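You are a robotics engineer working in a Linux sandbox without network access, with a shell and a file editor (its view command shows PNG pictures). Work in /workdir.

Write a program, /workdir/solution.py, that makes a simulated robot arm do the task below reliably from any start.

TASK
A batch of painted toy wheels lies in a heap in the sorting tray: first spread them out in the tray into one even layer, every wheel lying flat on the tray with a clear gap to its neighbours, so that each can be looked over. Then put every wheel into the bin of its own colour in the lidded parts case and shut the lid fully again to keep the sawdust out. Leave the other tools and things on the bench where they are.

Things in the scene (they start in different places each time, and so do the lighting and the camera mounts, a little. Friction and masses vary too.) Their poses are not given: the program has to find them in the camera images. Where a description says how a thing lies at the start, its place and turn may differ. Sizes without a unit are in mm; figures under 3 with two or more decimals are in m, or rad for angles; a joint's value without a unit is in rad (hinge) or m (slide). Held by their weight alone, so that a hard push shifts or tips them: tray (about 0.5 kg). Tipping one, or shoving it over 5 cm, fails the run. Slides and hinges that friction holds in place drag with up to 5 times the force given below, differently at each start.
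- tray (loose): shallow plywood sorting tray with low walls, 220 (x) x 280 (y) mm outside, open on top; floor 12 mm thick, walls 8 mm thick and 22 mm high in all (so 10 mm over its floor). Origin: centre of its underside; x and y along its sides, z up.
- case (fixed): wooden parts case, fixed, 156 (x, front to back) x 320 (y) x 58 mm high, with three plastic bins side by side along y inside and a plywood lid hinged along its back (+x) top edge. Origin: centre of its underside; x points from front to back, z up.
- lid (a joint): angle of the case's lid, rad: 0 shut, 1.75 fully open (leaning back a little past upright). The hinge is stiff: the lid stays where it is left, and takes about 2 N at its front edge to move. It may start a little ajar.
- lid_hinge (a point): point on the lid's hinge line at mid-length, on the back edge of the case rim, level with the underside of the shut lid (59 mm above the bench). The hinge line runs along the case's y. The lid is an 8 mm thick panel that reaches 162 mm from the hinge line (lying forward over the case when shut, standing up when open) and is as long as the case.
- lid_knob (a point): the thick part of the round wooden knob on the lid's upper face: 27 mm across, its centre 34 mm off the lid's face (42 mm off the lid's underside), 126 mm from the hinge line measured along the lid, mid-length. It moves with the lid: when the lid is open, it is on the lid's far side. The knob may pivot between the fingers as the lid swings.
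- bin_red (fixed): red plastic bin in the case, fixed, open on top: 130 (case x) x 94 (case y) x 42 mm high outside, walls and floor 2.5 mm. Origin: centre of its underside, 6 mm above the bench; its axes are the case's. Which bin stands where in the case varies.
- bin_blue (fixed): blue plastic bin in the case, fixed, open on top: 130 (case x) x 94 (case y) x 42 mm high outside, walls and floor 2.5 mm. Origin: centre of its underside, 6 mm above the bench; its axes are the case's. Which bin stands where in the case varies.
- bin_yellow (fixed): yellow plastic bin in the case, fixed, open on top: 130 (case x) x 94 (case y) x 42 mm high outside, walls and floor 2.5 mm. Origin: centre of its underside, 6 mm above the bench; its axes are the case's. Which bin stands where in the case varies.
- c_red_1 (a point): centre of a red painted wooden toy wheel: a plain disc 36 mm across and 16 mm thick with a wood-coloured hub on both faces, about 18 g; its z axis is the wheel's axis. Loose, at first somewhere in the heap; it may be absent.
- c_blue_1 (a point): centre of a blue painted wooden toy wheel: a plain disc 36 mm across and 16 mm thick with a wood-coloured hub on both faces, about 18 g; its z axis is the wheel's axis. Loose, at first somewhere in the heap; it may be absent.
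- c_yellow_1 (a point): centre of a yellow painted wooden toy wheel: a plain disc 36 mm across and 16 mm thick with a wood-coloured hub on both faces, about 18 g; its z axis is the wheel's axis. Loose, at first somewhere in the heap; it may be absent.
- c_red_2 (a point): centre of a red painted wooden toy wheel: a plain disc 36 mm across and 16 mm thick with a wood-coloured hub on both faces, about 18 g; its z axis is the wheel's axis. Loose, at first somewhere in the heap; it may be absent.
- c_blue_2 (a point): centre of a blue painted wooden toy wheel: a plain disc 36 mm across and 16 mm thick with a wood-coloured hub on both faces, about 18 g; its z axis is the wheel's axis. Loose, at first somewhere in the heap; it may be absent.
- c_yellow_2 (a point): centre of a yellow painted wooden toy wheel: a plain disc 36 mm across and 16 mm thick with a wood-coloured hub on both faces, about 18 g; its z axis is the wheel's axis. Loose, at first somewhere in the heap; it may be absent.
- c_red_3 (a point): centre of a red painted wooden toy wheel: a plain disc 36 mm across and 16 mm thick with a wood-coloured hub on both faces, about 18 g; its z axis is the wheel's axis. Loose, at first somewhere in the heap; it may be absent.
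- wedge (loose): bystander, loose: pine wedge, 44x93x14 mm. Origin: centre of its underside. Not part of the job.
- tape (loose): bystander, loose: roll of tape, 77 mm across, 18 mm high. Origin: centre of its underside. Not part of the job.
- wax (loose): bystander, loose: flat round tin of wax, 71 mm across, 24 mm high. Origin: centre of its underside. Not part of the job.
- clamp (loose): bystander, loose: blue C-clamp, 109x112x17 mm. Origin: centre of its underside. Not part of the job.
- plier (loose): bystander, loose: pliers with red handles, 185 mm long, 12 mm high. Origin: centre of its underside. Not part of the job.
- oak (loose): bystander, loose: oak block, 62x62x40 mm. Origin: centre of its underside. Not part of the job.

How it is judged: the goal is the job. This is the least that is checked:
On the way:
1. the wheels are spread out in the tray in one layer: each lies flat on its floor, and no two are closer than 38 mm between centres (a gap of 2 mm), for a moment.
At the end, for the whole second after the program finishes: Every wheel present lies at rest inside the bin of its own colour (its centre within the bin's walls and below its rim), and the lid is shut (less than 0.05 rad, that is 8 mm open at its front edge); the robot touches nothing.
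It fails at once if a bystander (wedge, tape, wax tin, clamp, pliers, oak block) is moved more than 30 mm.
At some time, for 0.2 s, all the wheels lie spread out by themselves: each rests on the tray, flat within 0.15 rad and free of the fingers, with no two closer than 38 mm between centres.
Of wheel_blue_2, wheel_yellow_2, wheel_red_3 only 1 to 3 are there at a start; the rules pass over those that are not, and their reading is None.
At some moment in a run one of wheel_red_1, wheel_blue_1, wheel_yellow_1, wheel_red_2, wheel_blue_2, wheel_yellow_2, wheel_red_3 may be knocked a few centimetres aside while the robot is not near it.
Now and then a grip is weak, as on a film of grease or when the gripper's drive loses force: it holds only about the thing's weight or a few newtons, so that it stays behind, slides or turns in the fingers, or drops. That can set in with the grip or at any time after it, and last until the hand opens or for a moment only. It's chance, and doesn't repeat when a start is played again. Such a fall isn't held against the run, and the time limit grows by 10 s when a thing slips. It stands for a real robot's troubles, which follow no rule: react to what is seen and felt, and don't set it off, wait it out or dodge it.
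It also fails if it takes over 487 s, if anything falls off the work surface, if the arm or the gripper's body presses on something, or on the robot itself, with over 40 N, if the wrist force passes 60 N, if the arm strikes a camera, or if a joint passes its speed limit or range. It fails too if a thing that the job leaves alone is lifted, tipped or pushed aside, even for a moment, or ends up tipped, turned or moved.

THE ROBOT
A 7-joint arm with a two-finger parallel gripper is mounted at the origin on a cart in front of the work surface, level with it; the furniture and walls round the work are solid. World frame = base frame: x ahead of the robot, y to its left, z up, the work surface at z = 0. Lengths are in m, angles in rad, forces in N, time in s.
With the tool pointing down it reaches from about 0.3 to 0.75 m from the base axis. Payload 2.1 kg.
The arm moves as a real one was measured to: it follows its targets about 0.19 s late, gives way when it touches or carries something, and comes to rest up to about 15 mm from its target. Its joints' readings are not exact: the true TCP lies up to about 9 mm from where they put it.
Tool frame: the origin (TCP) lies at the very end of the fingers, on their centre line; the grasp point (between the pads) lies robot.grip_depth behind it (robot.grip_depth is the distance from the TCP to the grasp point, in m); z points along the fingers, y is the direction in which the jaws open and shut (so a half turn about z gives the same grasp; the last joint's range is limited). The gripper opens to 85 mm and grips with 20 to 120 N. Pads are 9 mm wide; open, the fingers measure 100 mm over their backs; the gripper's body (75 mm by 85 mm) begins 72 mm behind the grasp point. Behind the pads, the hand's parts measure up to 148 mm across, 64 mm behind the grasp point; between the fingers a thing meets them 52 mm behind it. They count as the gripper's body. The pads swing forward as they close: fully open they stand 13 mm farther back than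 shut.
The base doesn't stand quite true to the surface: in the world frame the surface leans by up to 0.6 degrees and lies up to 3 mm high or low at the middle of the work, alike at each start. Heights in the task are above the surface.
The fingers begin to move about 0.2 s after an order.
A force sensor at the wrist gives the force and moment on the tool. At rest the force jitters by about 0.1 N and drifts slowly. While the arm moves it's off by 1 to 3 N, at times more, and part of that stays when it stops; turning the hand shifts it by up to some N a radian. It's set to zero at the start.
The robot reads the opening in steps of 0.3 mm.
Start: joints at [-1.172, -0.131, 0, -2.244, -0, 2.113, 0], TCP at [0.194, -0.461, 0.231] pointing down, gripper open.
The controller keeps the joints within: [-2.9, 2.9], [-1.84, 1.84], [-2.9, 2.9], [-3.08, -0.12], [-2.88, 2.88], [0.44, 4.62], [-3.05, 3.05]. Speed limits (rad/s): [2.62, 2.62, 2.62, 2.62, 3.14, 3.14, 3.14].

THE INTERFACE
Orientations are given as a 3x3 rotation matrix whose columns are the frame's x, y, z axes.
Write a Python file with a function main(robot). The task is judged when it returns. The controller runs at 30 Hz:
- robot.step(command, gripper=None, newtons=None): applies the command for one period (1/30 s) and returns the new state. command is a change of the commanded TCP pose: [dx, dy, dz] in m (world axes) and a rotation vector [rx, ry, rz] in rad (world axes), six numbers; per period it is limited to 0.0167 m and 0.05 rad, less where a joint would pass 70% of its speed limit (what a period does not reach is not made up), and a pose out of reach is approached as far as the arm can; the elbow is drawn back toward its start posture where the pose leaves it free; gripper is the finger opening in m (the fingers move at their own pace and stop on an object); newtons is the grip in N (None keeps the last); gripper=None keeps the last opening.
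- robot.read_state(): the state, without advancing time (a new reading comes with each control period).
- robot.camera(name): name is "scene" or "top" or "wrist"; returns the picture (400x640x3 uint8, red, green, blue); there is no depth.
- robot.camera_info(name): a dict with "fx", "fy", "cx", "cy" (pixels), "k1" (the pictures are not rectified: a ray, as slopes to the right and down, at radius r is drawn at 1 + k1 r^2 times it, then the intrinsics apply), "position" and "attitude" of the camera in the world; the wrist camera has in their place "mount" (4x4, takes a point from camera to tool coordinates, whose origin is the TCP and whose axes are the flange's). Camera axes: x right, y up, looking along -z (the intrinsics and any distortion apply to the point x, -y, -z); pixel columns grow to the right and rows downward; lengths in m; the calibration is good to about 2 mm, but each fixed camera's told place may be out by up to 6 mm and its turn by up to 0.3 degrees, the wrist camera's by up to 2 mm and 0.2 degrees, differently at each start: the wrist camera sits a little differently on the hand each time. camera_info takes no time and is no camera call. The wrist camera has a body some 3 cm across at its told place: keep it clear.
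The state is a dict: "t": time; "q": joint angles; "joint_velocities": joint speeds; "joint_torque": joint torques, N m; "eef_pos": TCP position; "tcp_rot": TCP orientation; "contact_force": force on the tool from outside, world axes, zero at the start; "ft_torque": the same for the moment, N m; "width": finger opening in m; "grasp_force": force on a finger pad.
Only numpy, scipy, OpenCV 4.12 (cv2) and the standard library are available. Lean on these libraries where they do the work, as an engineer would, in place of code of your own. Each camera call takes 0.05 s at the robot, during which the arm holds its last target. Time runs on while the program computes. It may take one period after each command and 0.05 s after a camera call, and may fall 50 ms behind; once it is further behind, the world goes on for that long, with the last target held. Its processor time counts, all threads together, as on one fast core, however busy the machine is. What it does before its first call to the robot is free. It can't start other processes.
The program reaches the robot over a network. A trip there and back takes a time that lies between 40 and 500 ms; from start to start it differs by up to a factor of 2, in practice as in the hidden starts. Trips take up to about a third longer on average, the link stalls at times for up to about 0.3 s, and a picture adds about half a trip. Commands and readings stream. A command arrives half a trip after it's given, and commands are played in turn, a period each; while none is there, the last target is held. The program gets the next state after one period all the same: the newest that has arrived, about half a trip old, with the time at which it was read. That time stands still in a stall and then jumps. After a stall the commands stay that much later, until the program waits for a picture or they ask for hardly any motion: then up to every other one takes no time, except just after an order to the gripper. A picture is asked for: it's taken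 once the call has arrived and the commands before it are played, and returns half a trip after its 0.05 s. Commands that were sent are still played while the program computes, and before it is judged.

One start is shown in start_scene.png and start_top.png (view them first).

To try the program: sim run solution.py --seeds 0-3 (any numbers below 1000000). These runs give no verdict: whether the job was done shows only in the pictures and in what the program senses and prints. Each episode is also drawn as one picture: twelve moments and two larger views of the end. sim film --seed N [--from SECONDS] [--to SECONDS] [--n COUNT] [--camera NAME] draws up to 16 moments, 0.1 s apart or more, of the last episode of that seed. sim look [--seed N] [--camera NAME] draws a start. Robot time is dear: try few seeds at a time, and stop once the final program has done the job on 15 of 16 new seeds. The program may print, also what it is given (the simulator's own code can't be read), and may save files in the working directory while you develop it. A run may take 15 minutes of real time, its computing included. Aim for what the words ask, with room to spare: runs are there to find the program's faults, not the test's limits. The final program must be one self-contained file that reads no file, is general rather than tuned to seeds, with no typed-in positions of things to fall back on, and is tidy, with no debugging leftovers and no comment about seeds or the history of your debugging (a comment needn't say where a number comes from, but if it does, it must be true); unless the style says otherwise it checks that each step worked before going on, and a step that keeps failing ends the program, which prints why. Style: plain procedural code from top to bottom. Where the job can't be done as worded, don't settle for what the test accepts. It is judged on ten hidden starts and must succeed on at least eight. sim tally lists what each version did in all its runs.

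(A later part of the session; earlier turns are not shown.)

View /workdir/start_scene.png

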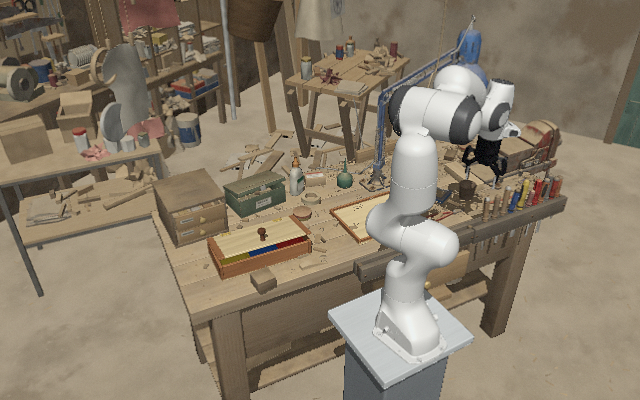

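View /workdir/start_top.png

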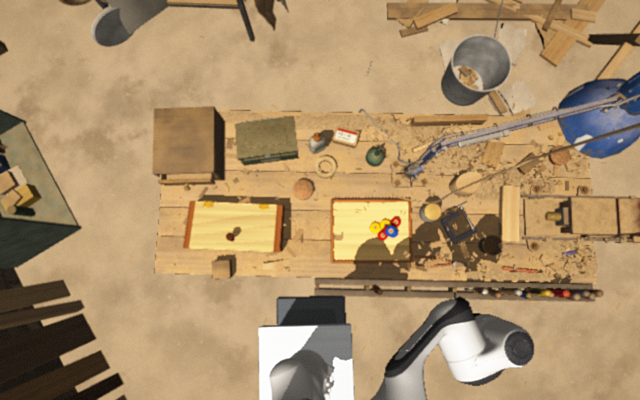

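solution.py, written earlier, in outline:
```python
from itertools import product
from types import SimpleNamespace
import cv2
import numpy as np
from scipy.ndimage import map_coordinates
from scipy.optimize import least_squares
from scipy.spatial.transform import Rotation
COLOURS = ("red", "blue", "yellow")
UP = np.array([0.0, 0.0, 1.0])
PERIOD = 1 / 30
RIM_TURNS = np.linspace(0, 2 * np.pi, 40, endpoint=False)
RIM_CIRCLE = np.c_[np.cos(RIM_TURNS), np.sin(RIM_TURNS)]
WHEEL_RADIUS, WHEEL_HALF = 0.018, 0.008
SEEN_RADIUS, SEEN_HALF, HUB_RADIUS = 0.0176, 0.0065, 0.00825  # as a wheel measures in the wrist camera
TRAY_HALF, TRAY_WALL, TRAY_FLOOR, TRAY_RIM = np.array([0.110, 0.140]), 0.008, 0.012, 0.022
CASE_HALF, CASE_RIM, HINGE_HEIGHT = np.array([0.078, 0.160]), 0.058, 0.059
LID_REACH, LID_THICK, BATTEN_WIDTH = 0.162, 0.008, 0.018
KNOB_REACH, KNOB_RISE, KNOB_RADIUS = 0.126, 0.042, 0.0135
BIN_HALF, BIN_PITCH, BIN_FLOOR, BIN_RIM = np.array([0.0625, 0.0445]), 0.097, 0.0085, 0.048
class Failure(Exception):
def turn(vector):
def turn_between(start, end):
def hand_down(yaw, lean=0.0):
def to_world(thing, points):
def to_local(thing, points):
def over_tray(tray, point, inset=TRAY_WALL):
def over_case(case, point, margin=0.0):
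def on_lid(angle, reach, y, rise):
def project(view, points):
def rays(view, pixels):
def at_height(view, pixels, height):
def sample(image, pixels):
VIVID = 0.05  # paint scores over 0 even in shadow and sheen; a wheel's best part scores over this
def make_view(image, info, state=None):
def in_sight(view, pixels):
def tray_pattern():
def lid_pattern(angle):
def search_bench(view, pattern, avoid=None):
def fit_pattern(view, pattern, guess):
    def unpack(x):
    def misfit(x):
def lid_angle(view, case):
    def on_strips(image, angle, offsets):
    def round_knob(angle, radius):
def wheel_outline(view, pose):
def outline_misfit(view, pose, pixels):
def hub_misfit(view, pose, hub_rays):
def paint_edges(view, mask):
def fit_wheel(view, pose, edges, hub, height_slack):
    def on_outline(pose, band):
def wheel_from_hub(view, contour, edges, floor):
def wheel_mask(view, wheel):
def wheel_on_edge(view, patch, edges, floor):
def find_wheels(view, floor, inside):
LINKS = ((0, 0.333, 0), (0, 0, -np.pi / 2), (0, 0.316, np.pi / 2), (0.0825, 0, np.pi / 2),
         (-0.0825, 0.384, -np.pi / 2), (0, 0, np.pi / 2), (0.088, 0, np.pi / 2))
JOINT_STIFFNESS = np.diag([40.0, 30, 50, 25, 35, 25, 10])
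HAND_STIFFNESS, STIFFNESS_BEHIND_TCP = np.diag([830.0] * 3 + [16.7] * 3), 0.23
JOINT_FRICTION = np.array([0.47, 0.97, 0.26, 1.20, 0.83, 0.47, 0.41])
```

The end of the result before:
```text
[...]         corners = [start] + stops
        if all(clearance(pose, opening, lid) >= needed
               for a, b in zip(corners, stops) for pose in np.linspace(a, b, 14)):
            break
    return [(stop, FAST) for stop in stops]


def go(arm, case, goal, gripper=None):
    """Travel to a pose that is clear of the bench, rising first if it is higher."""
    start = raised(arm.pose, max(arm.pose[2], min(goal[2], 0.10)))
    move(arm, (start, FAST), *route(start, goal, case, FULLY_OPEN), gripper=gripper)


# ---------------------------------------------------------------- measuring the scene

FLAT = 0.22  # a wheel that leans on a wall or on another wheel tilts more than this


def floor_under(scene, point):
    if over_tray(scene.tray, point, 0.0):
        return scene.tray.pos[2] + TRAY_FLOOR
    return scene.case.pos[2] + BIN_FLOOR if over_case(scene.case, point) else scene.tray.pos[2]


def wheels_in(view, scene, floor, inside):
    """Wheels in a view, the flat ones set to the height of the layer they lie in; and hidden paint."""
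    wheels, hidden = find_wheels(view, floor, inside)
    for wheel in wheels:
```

```bash
cd /workdir; sed -n '/39.9 INJ/,/ 70\.. /p' d/r389711.txt | cut -c1-100 | head -70; echo ....; sed -n '/170.6 INJ/,/289.8 PICK/p' d/r389711.txt | cut -c1-110 | grep -v fit; python3 - <<'E'
import pickle
from solution import *
print(pickle.load(open('d/r389711.pkl','rb'))[2].case)
E
```

```text
  39.9 INJECT False
  42.2   settle [ 0.2 -2.3 -1.8 -7.5  0.5  4. ] trim [0. 0. 0.] F [ 0.1  0.1 -0.2] w33.3
  43.3   settle [ 0.4 -0.9 -1.8 -7.7  0.4  7.2] trim [0. 0. 0.] F [ 0.   0.4 -0. ] w33.3
  44.2 CARRY True [453.8 -10.2  39.2] lean 0.00
  46.7 pic 8 v0.003 delay 0.35 [-0.5 -0.1 -0.2 -0.1  3.6  2.2] missed [0. 0. 0. 0. 0. 0.]
  46.7   fit [498.7 -83.8   7.4] yaw -0.048 ang 0.000 m 0.99
  46.7     red [529.8 -90.6  26.2] t0.00 r0 o1.00 h0.11 dz3.3
  46.7     red [493.6 -94.4  26.2] t0.00 r0 o1.00 h0.11 dz2.5
  46.7     red [453.  -17.2  36.3] t0.75 r0 o1.00 h0.12 dz-0.2
  46.7     blue [ 513.5 -124.8   26.2] t0.00 r0 o1.00 h0.08 dz2.7
  46.7     yellow [ 497.6 -159.4   26.2] t0.00 r0 o1.00 h0.13 dz-2.3
  46.7     yellow [ 475.5 -128.5   26.2] t0.00 r0 o0.95 h0.13 dz-9.3
  46.7     hidden 97
  49.2 pic 9 v0.001 delay 0.35 [ 1.1  2.3  1.8 13.5 -2.1 -5.4] missed [0. 0. 0. 0. 0. 0.]
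  49.2     red [530.1 -86.7  26.2] t0.00 r0 o0.90 h0.10 dz1.7
  49.2     red [493.6 -90.8  26.2] t0.00 r0 o0.90 h0.14 dz1.1
  49.2     blue [ 513.8 -121.2   26.2] t0.00 r0 o1.00 h0.13 dz0.9
  49.2     yellow [ 497.9 -156.1   26.2] t0.00 r0 o1.00 h0.19 dz0.5
  49.2     yellow [ 475.5 -125.3   26.2] t0.00 r0 o1.00 h0.19 dz-2.4
  49.2     hidden 0
  50.8   settle [ 1.8  4.2 -0.5 12.1 -0.6 -4.3] trim [0. 0. 0.] F [-0.2 -0.  -0.1] w56.1
  51.4   settle [ 1.1  1.  -0.5 11.5 -0.1 -4.6] trim [ 1.6  3.8 -0.4] F [ 0.  -0.1 -0.1] w56.1
  52.8   settle [ 1.2  0.2 -0.8 10.9 -0.  -4.8] trim [ 1.6  3.8 -0.4] F [-0.  -0.1 -0.1] w56.1
  53.3 PICK True red [530.1 -86.7  26.2] t0.00 r0 o0.90 h0.10 dz1.7 yaw 0.52 room 8.6
  54.7 CARRY False [565.    5.1  22.2] lean 0.00
  57.0 pic 10 v0.002 delay 0.35 [ 2.3  0.3 -2.9  1.6  5.3 -0.4] missed [0. 0. 0. 0. 0. 0.]
  57.0   fit [498.6 -82.9   6.7] yaw -0.048 ang 0.000 m 0.99
  57.0     red [529.2 -89.2  26.2] t0.00 r0 o0.95 h0.12 dz2.2
  57.0     red [493.1 -93.3  26.2] t0.00 r0 o0.95 h0.09 dz1.8
  57.0     red [453.  -16.4  36.2] t0.74 r0 o1.00 h0.11 dz-0.6
  57.0     blue [ 513.4 -123.9   26.2] t0.00 r0 o1.00 h0.10 dz2.0
  57.0     yellow [ 497.6 -158.3   26.2] t0.00 r0 o1.00 h0.15 dz-6.1
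  57.0     yellow [ 475.4 -127.5   26.2] t0.00 r0 o0.95 h0.13 dz-9.9
  57.0     hidden 94
  60.0 pic 11 v0.003 delay 0.35 [  1.2  -3.8   0.7 -15.1   0.3   4.7] missed [0. 0. 0. 0. 0. 0.]
  60.0     red [454.8 -12.1  38.3] t0.73 r2 o1.00 h0.29 dz-0.0
  60.0     blue [438.9   9.7  26.2] t0.00 r0 o0.85 h0.12 dz0.9
  60.0     hidden 0
  61.3   settle [  1.5  -4.   -0.4 -15.8   1.1   9.1] trim [0. 0. 0.] F [ 0.2  0.1 -0.1] w56.1
  62.0   settle [  1.3  -0.4  -0.4 -15.3   2.1   9.2] trim [ 1.3 -3.6 -0.3] F [ 0.   0.2 -0.2] w56.1
  63.5   settle [  0.5   0.2  -1.1 -14.8   1.9   9.3] trim [ 1.3 -3.6 -0.3] F [ 0.1  0.2 -0.3] w56.1
  64.0 PICK True red [454.8 -12.1  38.3] t0.73 r2 o1.00 h0.29 dz-0.0 yaw -0.92 room 10.0
  66.1   settle [ 1.  -0.3  0.4 -4.4 -1.3  1.3] trim [0. 0. 0.] F [ 0.2  0.1 -0.1] w33.0
  67.4   settle [ 0.2  0.1 -3.  -3.  -0.3  1.5] trim [0. 0. 0.] F [-1.   0.1  4.3] w33.0
  68.4 CARRY True [564.9   6.   32.2] lean 0.00
  71.0 pic 12 v0.001 delay 0.35 [ 1.1 -0.4 -2.3 -1.6  5.8  1.2] missed [0. 0. 0. 0. 0. 0.]
  71.0   fit [498.3 -83.9   6.8] yaw -0.048 ang 0.000 m 0.99
  71.0     red [560.    8.4  26.2] t0.00 r0 o1.00 h0.14 dz2.1
  71.0     red [529.  -90.2  26.2] t0.00 r0 o0.95 h0.11 dz2.4
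  71.0     red [493.  -94.4  26.2] t0.00 r0 o1.00 h0.11 dz1.9
  71.0     blue [ 513.2 -124.8   26.2] t0.00 r0 o1.00 h0.10 dz1.9
  71.0     blue [436.2   5.8  26.2] t0.00 r0 o1.00 h0.07 dz-2.5
  71.0     yellow [ 497.5 -159.2   26.2] t0.00 r0 o0.90 h0.14 dz-7.0
  71.0     yellow [ 475.2 -128.6   26.2] t0.00 r0 o1.00 h0.12 dz-9.8
  71.0     hidden 0
  74.3 pic 13 v0.007 delay 0.34 [ 1.1 -1.7  1.8 -6.3  0.7  2.4] missed [0. 0. 0. 0. 0. 0.]
  74.3     red [494.2 -89.9  26.2] t0.00 r0 o1.00 h0.18 dz1.2
  74.3     blue [ 514.5 -120.5   26.2] t0.00 r0 o1.00 h0.12 dz0.6
  74.3     yellow [ 498.7 -155.2   26.2] t0.00 r0 o0.95 h0.14 dz0.2
  74.3     yellow [ 476.5 -124.1   26.2] t0.00 r0 o0.95 h0.35 dz-0.9
  74.3     hidden 0
  75.9   settle [ 1.2 -1.6 -0.2 -4.6  1.  -0. ] trim [0. 0. 0.] F [ 0.1 -0.1  0. ] w56.1
  77.3   settle [ 1.1 -2.3 -1.1 -6.9  2.1  0.5] trim [0. 0. 0.] F [ 0.3 -0.2 -0.2] w56.1
  77.8 PICK True yellow [ 498.7 -155.2   26.2] t0.00 r0 o0.95 h0.14 dz0.2 yaw -1.44 room 9.5
  79.9   settle [ 1.   0.2 -0.5  0.6 -1.7  1.3] trim [0. 0. 0.] F [-0.1  0.2 -0.2] w33.3
  81.2   settle [ 0.8 -0.2 -0.6 -1.  -1.5 -0.1] trim [0. 0. 0.] F [-0.2  0.2 -0.4] w33.3
  82.2 CARRY True [ 555.8 -178.8   22.2] lean 0.00
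  84.8 pic 14 v0.012 delay 0.35 [-0.9 -0.6 -0.5 -2.7  3.8  1.2] missed [0. 0. 0. 0. 0. 0.]
  84.8   fit [498.4 -84.4   6.7] yaw -0.047 ang 0.000 m 0.99
  84.8     red [559.9   7.9  26.2] t0.00 r0 o1.00 h0.10 dz1.9
....
 170.6 INJECT False
 174.5   settle [ 2.8  3.9  1.5 -0.2 -2.3 -1.4] trim [0. 0. 0.] F [-0.1 -0.1  0.2] w33.7
 175.2   settle [ 1.1  0.1 -1.7 -4.4  3.6  0.3] trim [2.5 3.5 1.3] F [ 0.1 -0.1 -0.1] w33.7
 176.9   settle [-0.2 -1.5 -1.  -0.9 -2.9  0. ] trim [2.5 3.5 1.3] F [-0.  -0.   0.3] w33.7
 178.0 CARRY True [500.3 419.8  60.3] lean 0.00
 180.6 pic 32 v0.005 delay 0.38 [ 2.7  1.7 -1.7 -0.7  0.3  0.3] missed [0. 0. 0. 0. 0. 0.]
 180.6     red [501.1 412.9  27.8] t0.00 r0 o1.00 h0.12 dz-4.6
 180.6     hidden 5803
 183.6 pic 33 v0.021 delay 0.37 [ 0.8 -0.  -0.3 -2.4  3.3 -5.3] missed [0. 0. 0. 0. 0. 0.]
 183.6     red [529.1 -90.9  26.2] t0.00 r0 o1.00 h0.10 dz2.9
 183.6     red [ 493.3 -182.4   26.2] t0.00 r0 o0.95 h0.18 dz-3.3
 183.6     blue [ 433.7 -118.1   26.2] t0.00 r0 o1.00 h0.10 dz-1.2
 183.6     blue [436.    5.2  26.2] t0.00 r0 o1.00 h0.07 dz-2.5
 183.6     yellow [ 555.8 -185.6   26.2] t0.00 r0 o1.00 h0.14 dz0.4
 183.6     yellow [ 432.1 -176.4   26.2] t0.00 r0 o0.95 h0.16 dz0.3
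 183.6     hidden 0
 187.4 pic 34 v0.013 delay 0.36 [ 3.2  2.7  2.9 -1.5 -0.9  0.5] missed [0. 0. 0. 0. 0. 0.]
 187.4     red [498.4 417.9  27.8] t0.00 r0 o0.65 h0.14 dz1.2
 187.4     hidden 4388
 191.8   settle [ 1.2  0.8  1.7 -2.  -3.1  0.5] trim [0. 0. 0.] F [-0.2 -0.3  0.3] w0.0
 196.0 DRAG
 196.0 PICK False red [498.4 417.9  27.8] t0.00 r0 o0.65 h0.14 dz1.2 yaw 1.50 room -8.8
 199.9 pic 35 v0.007 delay 0.35 [-1.   0.5 -0.4  0.8  3.2  0.3] missed [0. 0. 0. 0. 0. 0.]
 199.9     red [515.2 404.3  27.8] t0.00 r0 o1.00 h0.07 dz-0.6
 199.9     hidden 5836
 202.9 pic 36 v0.024 delay 0.35 [ 0.8 -0.1 -0.3 -2.5  3.3 -5.4] missed [0. 0. 0. 0. 0. 0.]
 202.9     red [529.  -90.9  26.2] t0.00 r0 o1.00 h0.09 dz3.4
 202.9     red [ 493.3 -182.5   26.2] t0.00 r0 o0.95 h0.17 dz-7.2
 202.9     blue [ 433.7 -118.2   26.2] t0.00 r0 o1.00 h0.09 dz-0.6
 202.9     blue [435.9   5.1  26.2] t0.00 r0 o1.00 h0.10 dz-2.3
 202.9     yellow [ 555.7 -185.5   26.2] t0.00 r0 o1.00 h0.14 dz0.8
 202.9     yellow [ 432.1 -176.4   26.2] t0.00 r0 o1.00 h0.15 dz0.8
 202.9     hidden 0
 206.7 pic 37 v0.018 delay 0.35 [ 4.7  3.1  2.1 -1.1 -4.7 -0.2] missed [0. 0. 0. 0. 0. 0.]
 206.7     red [510.8 411.5  27.8] t0.00 r0 o0.85 h0.16 dz-0.5
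 206.7     hidden 3374
 211.2   settle [ 1.4  0.9  2.4 -1.8 -3.4  0.5] trim [0. 0. 0.] F [-0.4  0.   0.1] w0.0
 215.3 DRAG
 215.3 PICK False red [510.8 411.5  27.8] t0.00 r0 o0.85 h0.16 dz-0.5 yaw 1.50 room -4.1
 219.2 pic 38 v0.006 delay 0.35 [-0.9  0.5 -0.4  1.   3.3  0.3] missed [0. 0. 0. 0. 0. 0.]
 219.2     red [528.1 393.3  27.8] t0.00 r0 o1.00 h0.09 dz-0.5
 219.2     hidden 5944
 222.2 pic 39 v0.022 delay 0.35 [ 0.8 -0.  -0.3 -2.5  3.3 -5.4] missed [0. 0. 0. 0. 0. 0.]
 222.2     red [529.  -90.9  26.2] t0.00 r0 o1.00 h0.11 dz3.0
 222.2     red [ 493.5 -182.5   26.2] t0.00 r0 o1.00 h0.20 dz-9.1
 222.2     blue [ 433.7 -118.2   26.2] t0.00 r0 o1.00 h0.10 dz-0.6
 222.2     blue [436.    5.1  26.2] t0.00 r0 o1.00 h0.10 dz-2.4
 222.2     yellow [ 555.7 -185.5   26.2] t0.00 r0 o1.00 h0.14 dz0.6
 222.2     yellow [ 432.  -176.4   26.2] t0.00 r0 o0.95 h0.16 dz-0.7
 222.2     hidden 0
 225.9 pic 40 v0.020 delay 0.35 [ 4.7  2.9  2.4 -2.4 -4.2  5.6] missed [ 3.8  2.4  1.9 -1.9 -3.3  4.5]
 225.9     hidden 3994
 225.9 GONE
 228.7 pic 41 v0.002 delay 0.35 [-5.5 -0.7 -2.1  2.1  5.4 -2.2] missed [ 3.8  2.4  1.9 -1.9 -3.3  4.5]
 228.7     red [528.4 393.7  27.8] t0.00 r0 o1.00 h0.09 dz0.5
 228.7     hidden 5900
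 231.7 pic 42 v0.017 delay 0.35 [-3.5 -2.4 -1.8 -0.   6.4 -9.5] missed [ 3.8  2.4  1.9 -1.9 -3.3  4.5]
 231.7     red [529.2 -90.5  26.2] t0.00 r0 o1.00 h0.11 dz3.0
 231.7     red [ 493.5 -182.2   26.2] t0.00 r0 o0.95 h0.14 dz-5.8
 231.7     blue [ 433.9 -117.9   26.2] t0.00 r0 o1.00 h0.07 dz-0.7
 231.7     blue [436.1   5.5  26.2] t0.00 r0 o1.00 h0.10 dz-2.2
 231.7     yellow [ 556.  -185.1   26.2] t0.00 r0 o0.95 h0.16 dz2.6
 231.7     yellow [ 432.2 -176.1   26.2] t0.00 r0 o1.00 h0.15 dz0.4
 231.7     hidden 0
 235.5 pic 43 v0.032 delay 0.35 [ 1.1  1.1  1.3  2.5 -3.3 -5. ] missed [ 3.8  2.4  1.9 -1.9 -3.3  4.5]
 235.5     red [525.3 400.1  27.8] t0.00 r0 o0.75 h0.17 dz-0.5
 235.5     hidden 4047
 239.3   settle [-3.4 -1.9 -2.5  3.1 -0.2 -4.3] trim [0. 0. 0.] F [-0.3  0.1 -0.2] w47.8
 239.9   settle [-0.9 -0.7  0.6  3.4 -0.6 -5.3] trim [-3.1 -1.7 -2.3] F [-0.2  0.1  0.2] w47.8
 241.8   settle [ -1.8   1.2  -3.4   8.5  11.5 -13.4] trim [-3.1 -1.7 -2.3] F [-0.4  0.4  0.8] w47.8
 242.3 PICK True red [525.3 400.1  27.8] t0.00 r0 o0.75 h0.17 dz-0.5 yaw 0.13 room 4.5
 242.3 INJECT False
 244.4   settle [-4.5  2.  -0.6  9.1  3.2 -7.9] trim [0. 0. 0.] F [-0.1  0.1 -0.5] w33.3
 245.0   settle [-6.   0.1 -2.4  5.3  6.6 -5. ] trim [-4.1  1.8 -0.6] F [-0.  -0.1 -0.2] w33.3
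 245.7   settle [-3.7 -3.2 -2.1  1.9  5.5 -3.1] trim [-9.5  1.9 -2.7] F [-0.1  0.  -0.1] w33.3
 246.4   settle [-0.3 -3.8  0.7  5.   2.9 -1.5] trim [-12.8  -1.   -4.6] F [ 0.1  0.5 -0. ] w33.3
 248.0   settle [10.6 -0.2  1.5  2.5  0.7 -3.7] trim [-12.8  -1.   -4.6] F [ 0.2  0.9 -0.3] w33.3
 249.2 CARRY True [581.8 371.6  65.6] lean 0.30
 253.2 pic 44 v0.008 delay 0.38 [-4.4 -2.3 -2.6  0.4  4.8 -3.5] missed [ 3.8  2.4  1.9 -1.9 -3.3  4.5]
 253.2     red [572.2 372.1  27.8] t0.00 r0 o1.00 h0.10 dz4.8
 253.2     hidden 5870
 256.1 pic 45 v0.021 delay 0.37 [-3.3 -2.2 -1.7 -0.5  6.  -9.8] missed [ 3.8  2.4  1.9 -1.9 -3.3  4.5]
 256.1     red [529.  -91.   26.2] t0.00 r0 o1.00 h0.12 dz3.4
 256.1     red [ 493.9 -183.4   30.5] t0.26 r0 o0.90 h0.18 dz-15.3
 256.1     blue [ 433.8 -118.3   26.2] t0.00 r0 o1.00 h0.10 dz-0.7
 256.1     blue [436.    5.1  26.2] t0.00 r0 o1.00 h0.09 dz-2.3
 256.1     yellow [ 555.6 -185.6   26.2] t0.00 r0 o0.90 h0.12 dz-6.5
 256.1     yellow [ 432.  -176.5   26.2] t0.00 r0 o0.90 h0.15 dz-0.8
 256.1     hidden 0
 260.0 pic 46 v0.021 delay 0.37 [ 1.1  0.2  1.   0.3 -2.5 -5.1] missed [ 3.8  2.4  1.9 -1.9 -3.3  4.5]
 260.0     red [568.9 377.4  27.8] t0.00 r0 o0.80 h0.18 dz0.0
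 260.0     hidden 6066
 265.0   settle [ 21.6  -6.9   3.5   7.2 -36.   -5.7] trim [0. 0. 0.] F [-10.7   0.9   0.7] w-0.0
 269.3 DRAG
 269.3 PICK False red [568.9 377.4  27.8] t0.00 r0 o0.80 h0.18 dz0.0 yaw 1.50 room -11.5
 273.4 pic 47 v0.004 delay 0.39 [-4.5 -1.9 -2.5  2.5  5.8 -4. ] missed [ 3.8  2.4  1.9 -1.9 -3.3  4.5]
 273.4     red [572.3 371.1  27.8] t0.00 r0 o1.00 h0.11 dz4.9
 273.4     hidden 5878
 276.4 pic 48 v0.020 delay 0.38 [-3.3 -2.2 -1.8 -0.4  6.1 -9.7] missed [ 3.8  2.4  1.9 -1.9 -3.3  4.5]
 276.4     red [529.  -90.9  26.2] t0.00 r0 o1.00 h0.11 dz3.5
 276.4     red [ 493.8 -183.3   30.4] t0.25 r0 o0.90 h0.20 dz-15.8
 276.4     blue [ 433.7 -118.2   26.2] t0.00 r0 o1.00 h0.09 dz-1.1
 276.4     blue [436.    5.1  26.2] t0.00 r0 o1.00 h0.07 dz-2.3
 276.4     yellow [ 555.7 -185.5   26.2] t0.00 r0 o1.00 h0.14 dz-0.4
 276.4     yellow [ 432.1 -176.5   26.2] t0.00 r0 o0.95 h0.15 dz0.3
 276.4     hidden 0
 280.2 pic 49 v0.022 delay 0.38 [ 1.1  0.3  1.1  0.6 -2.7 -5.2] missed [ 3.8  2.4  1.9 -1.9 -3.3  4.5]
 280.2     red [568.9 377.3  27.8] t0.00 r0 o0.80 h0.14 dz-0.0
 280.2     hidden 6051
 285.3   settle [ 21.3  -7.1   3.2   6.8 -35.1  -6.1] trim [0. 0. 0.] F [-10.6   1.1   0.8] w-0.0
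 289.8 DRAG
 289.8 PICK False red [568.9 377.3  27.8] t0.00 r0 o0.80 h0.14 dz-0.0 yaw 1.50 room -11.4
namespace(pos=array([0.5306163 , 0.29925544, 0.01132592]), yaw=np.float64(-0.09868416787018487), angle=np.float64(1.479999999999999), match=np.float64(0.9606697732680085))
```

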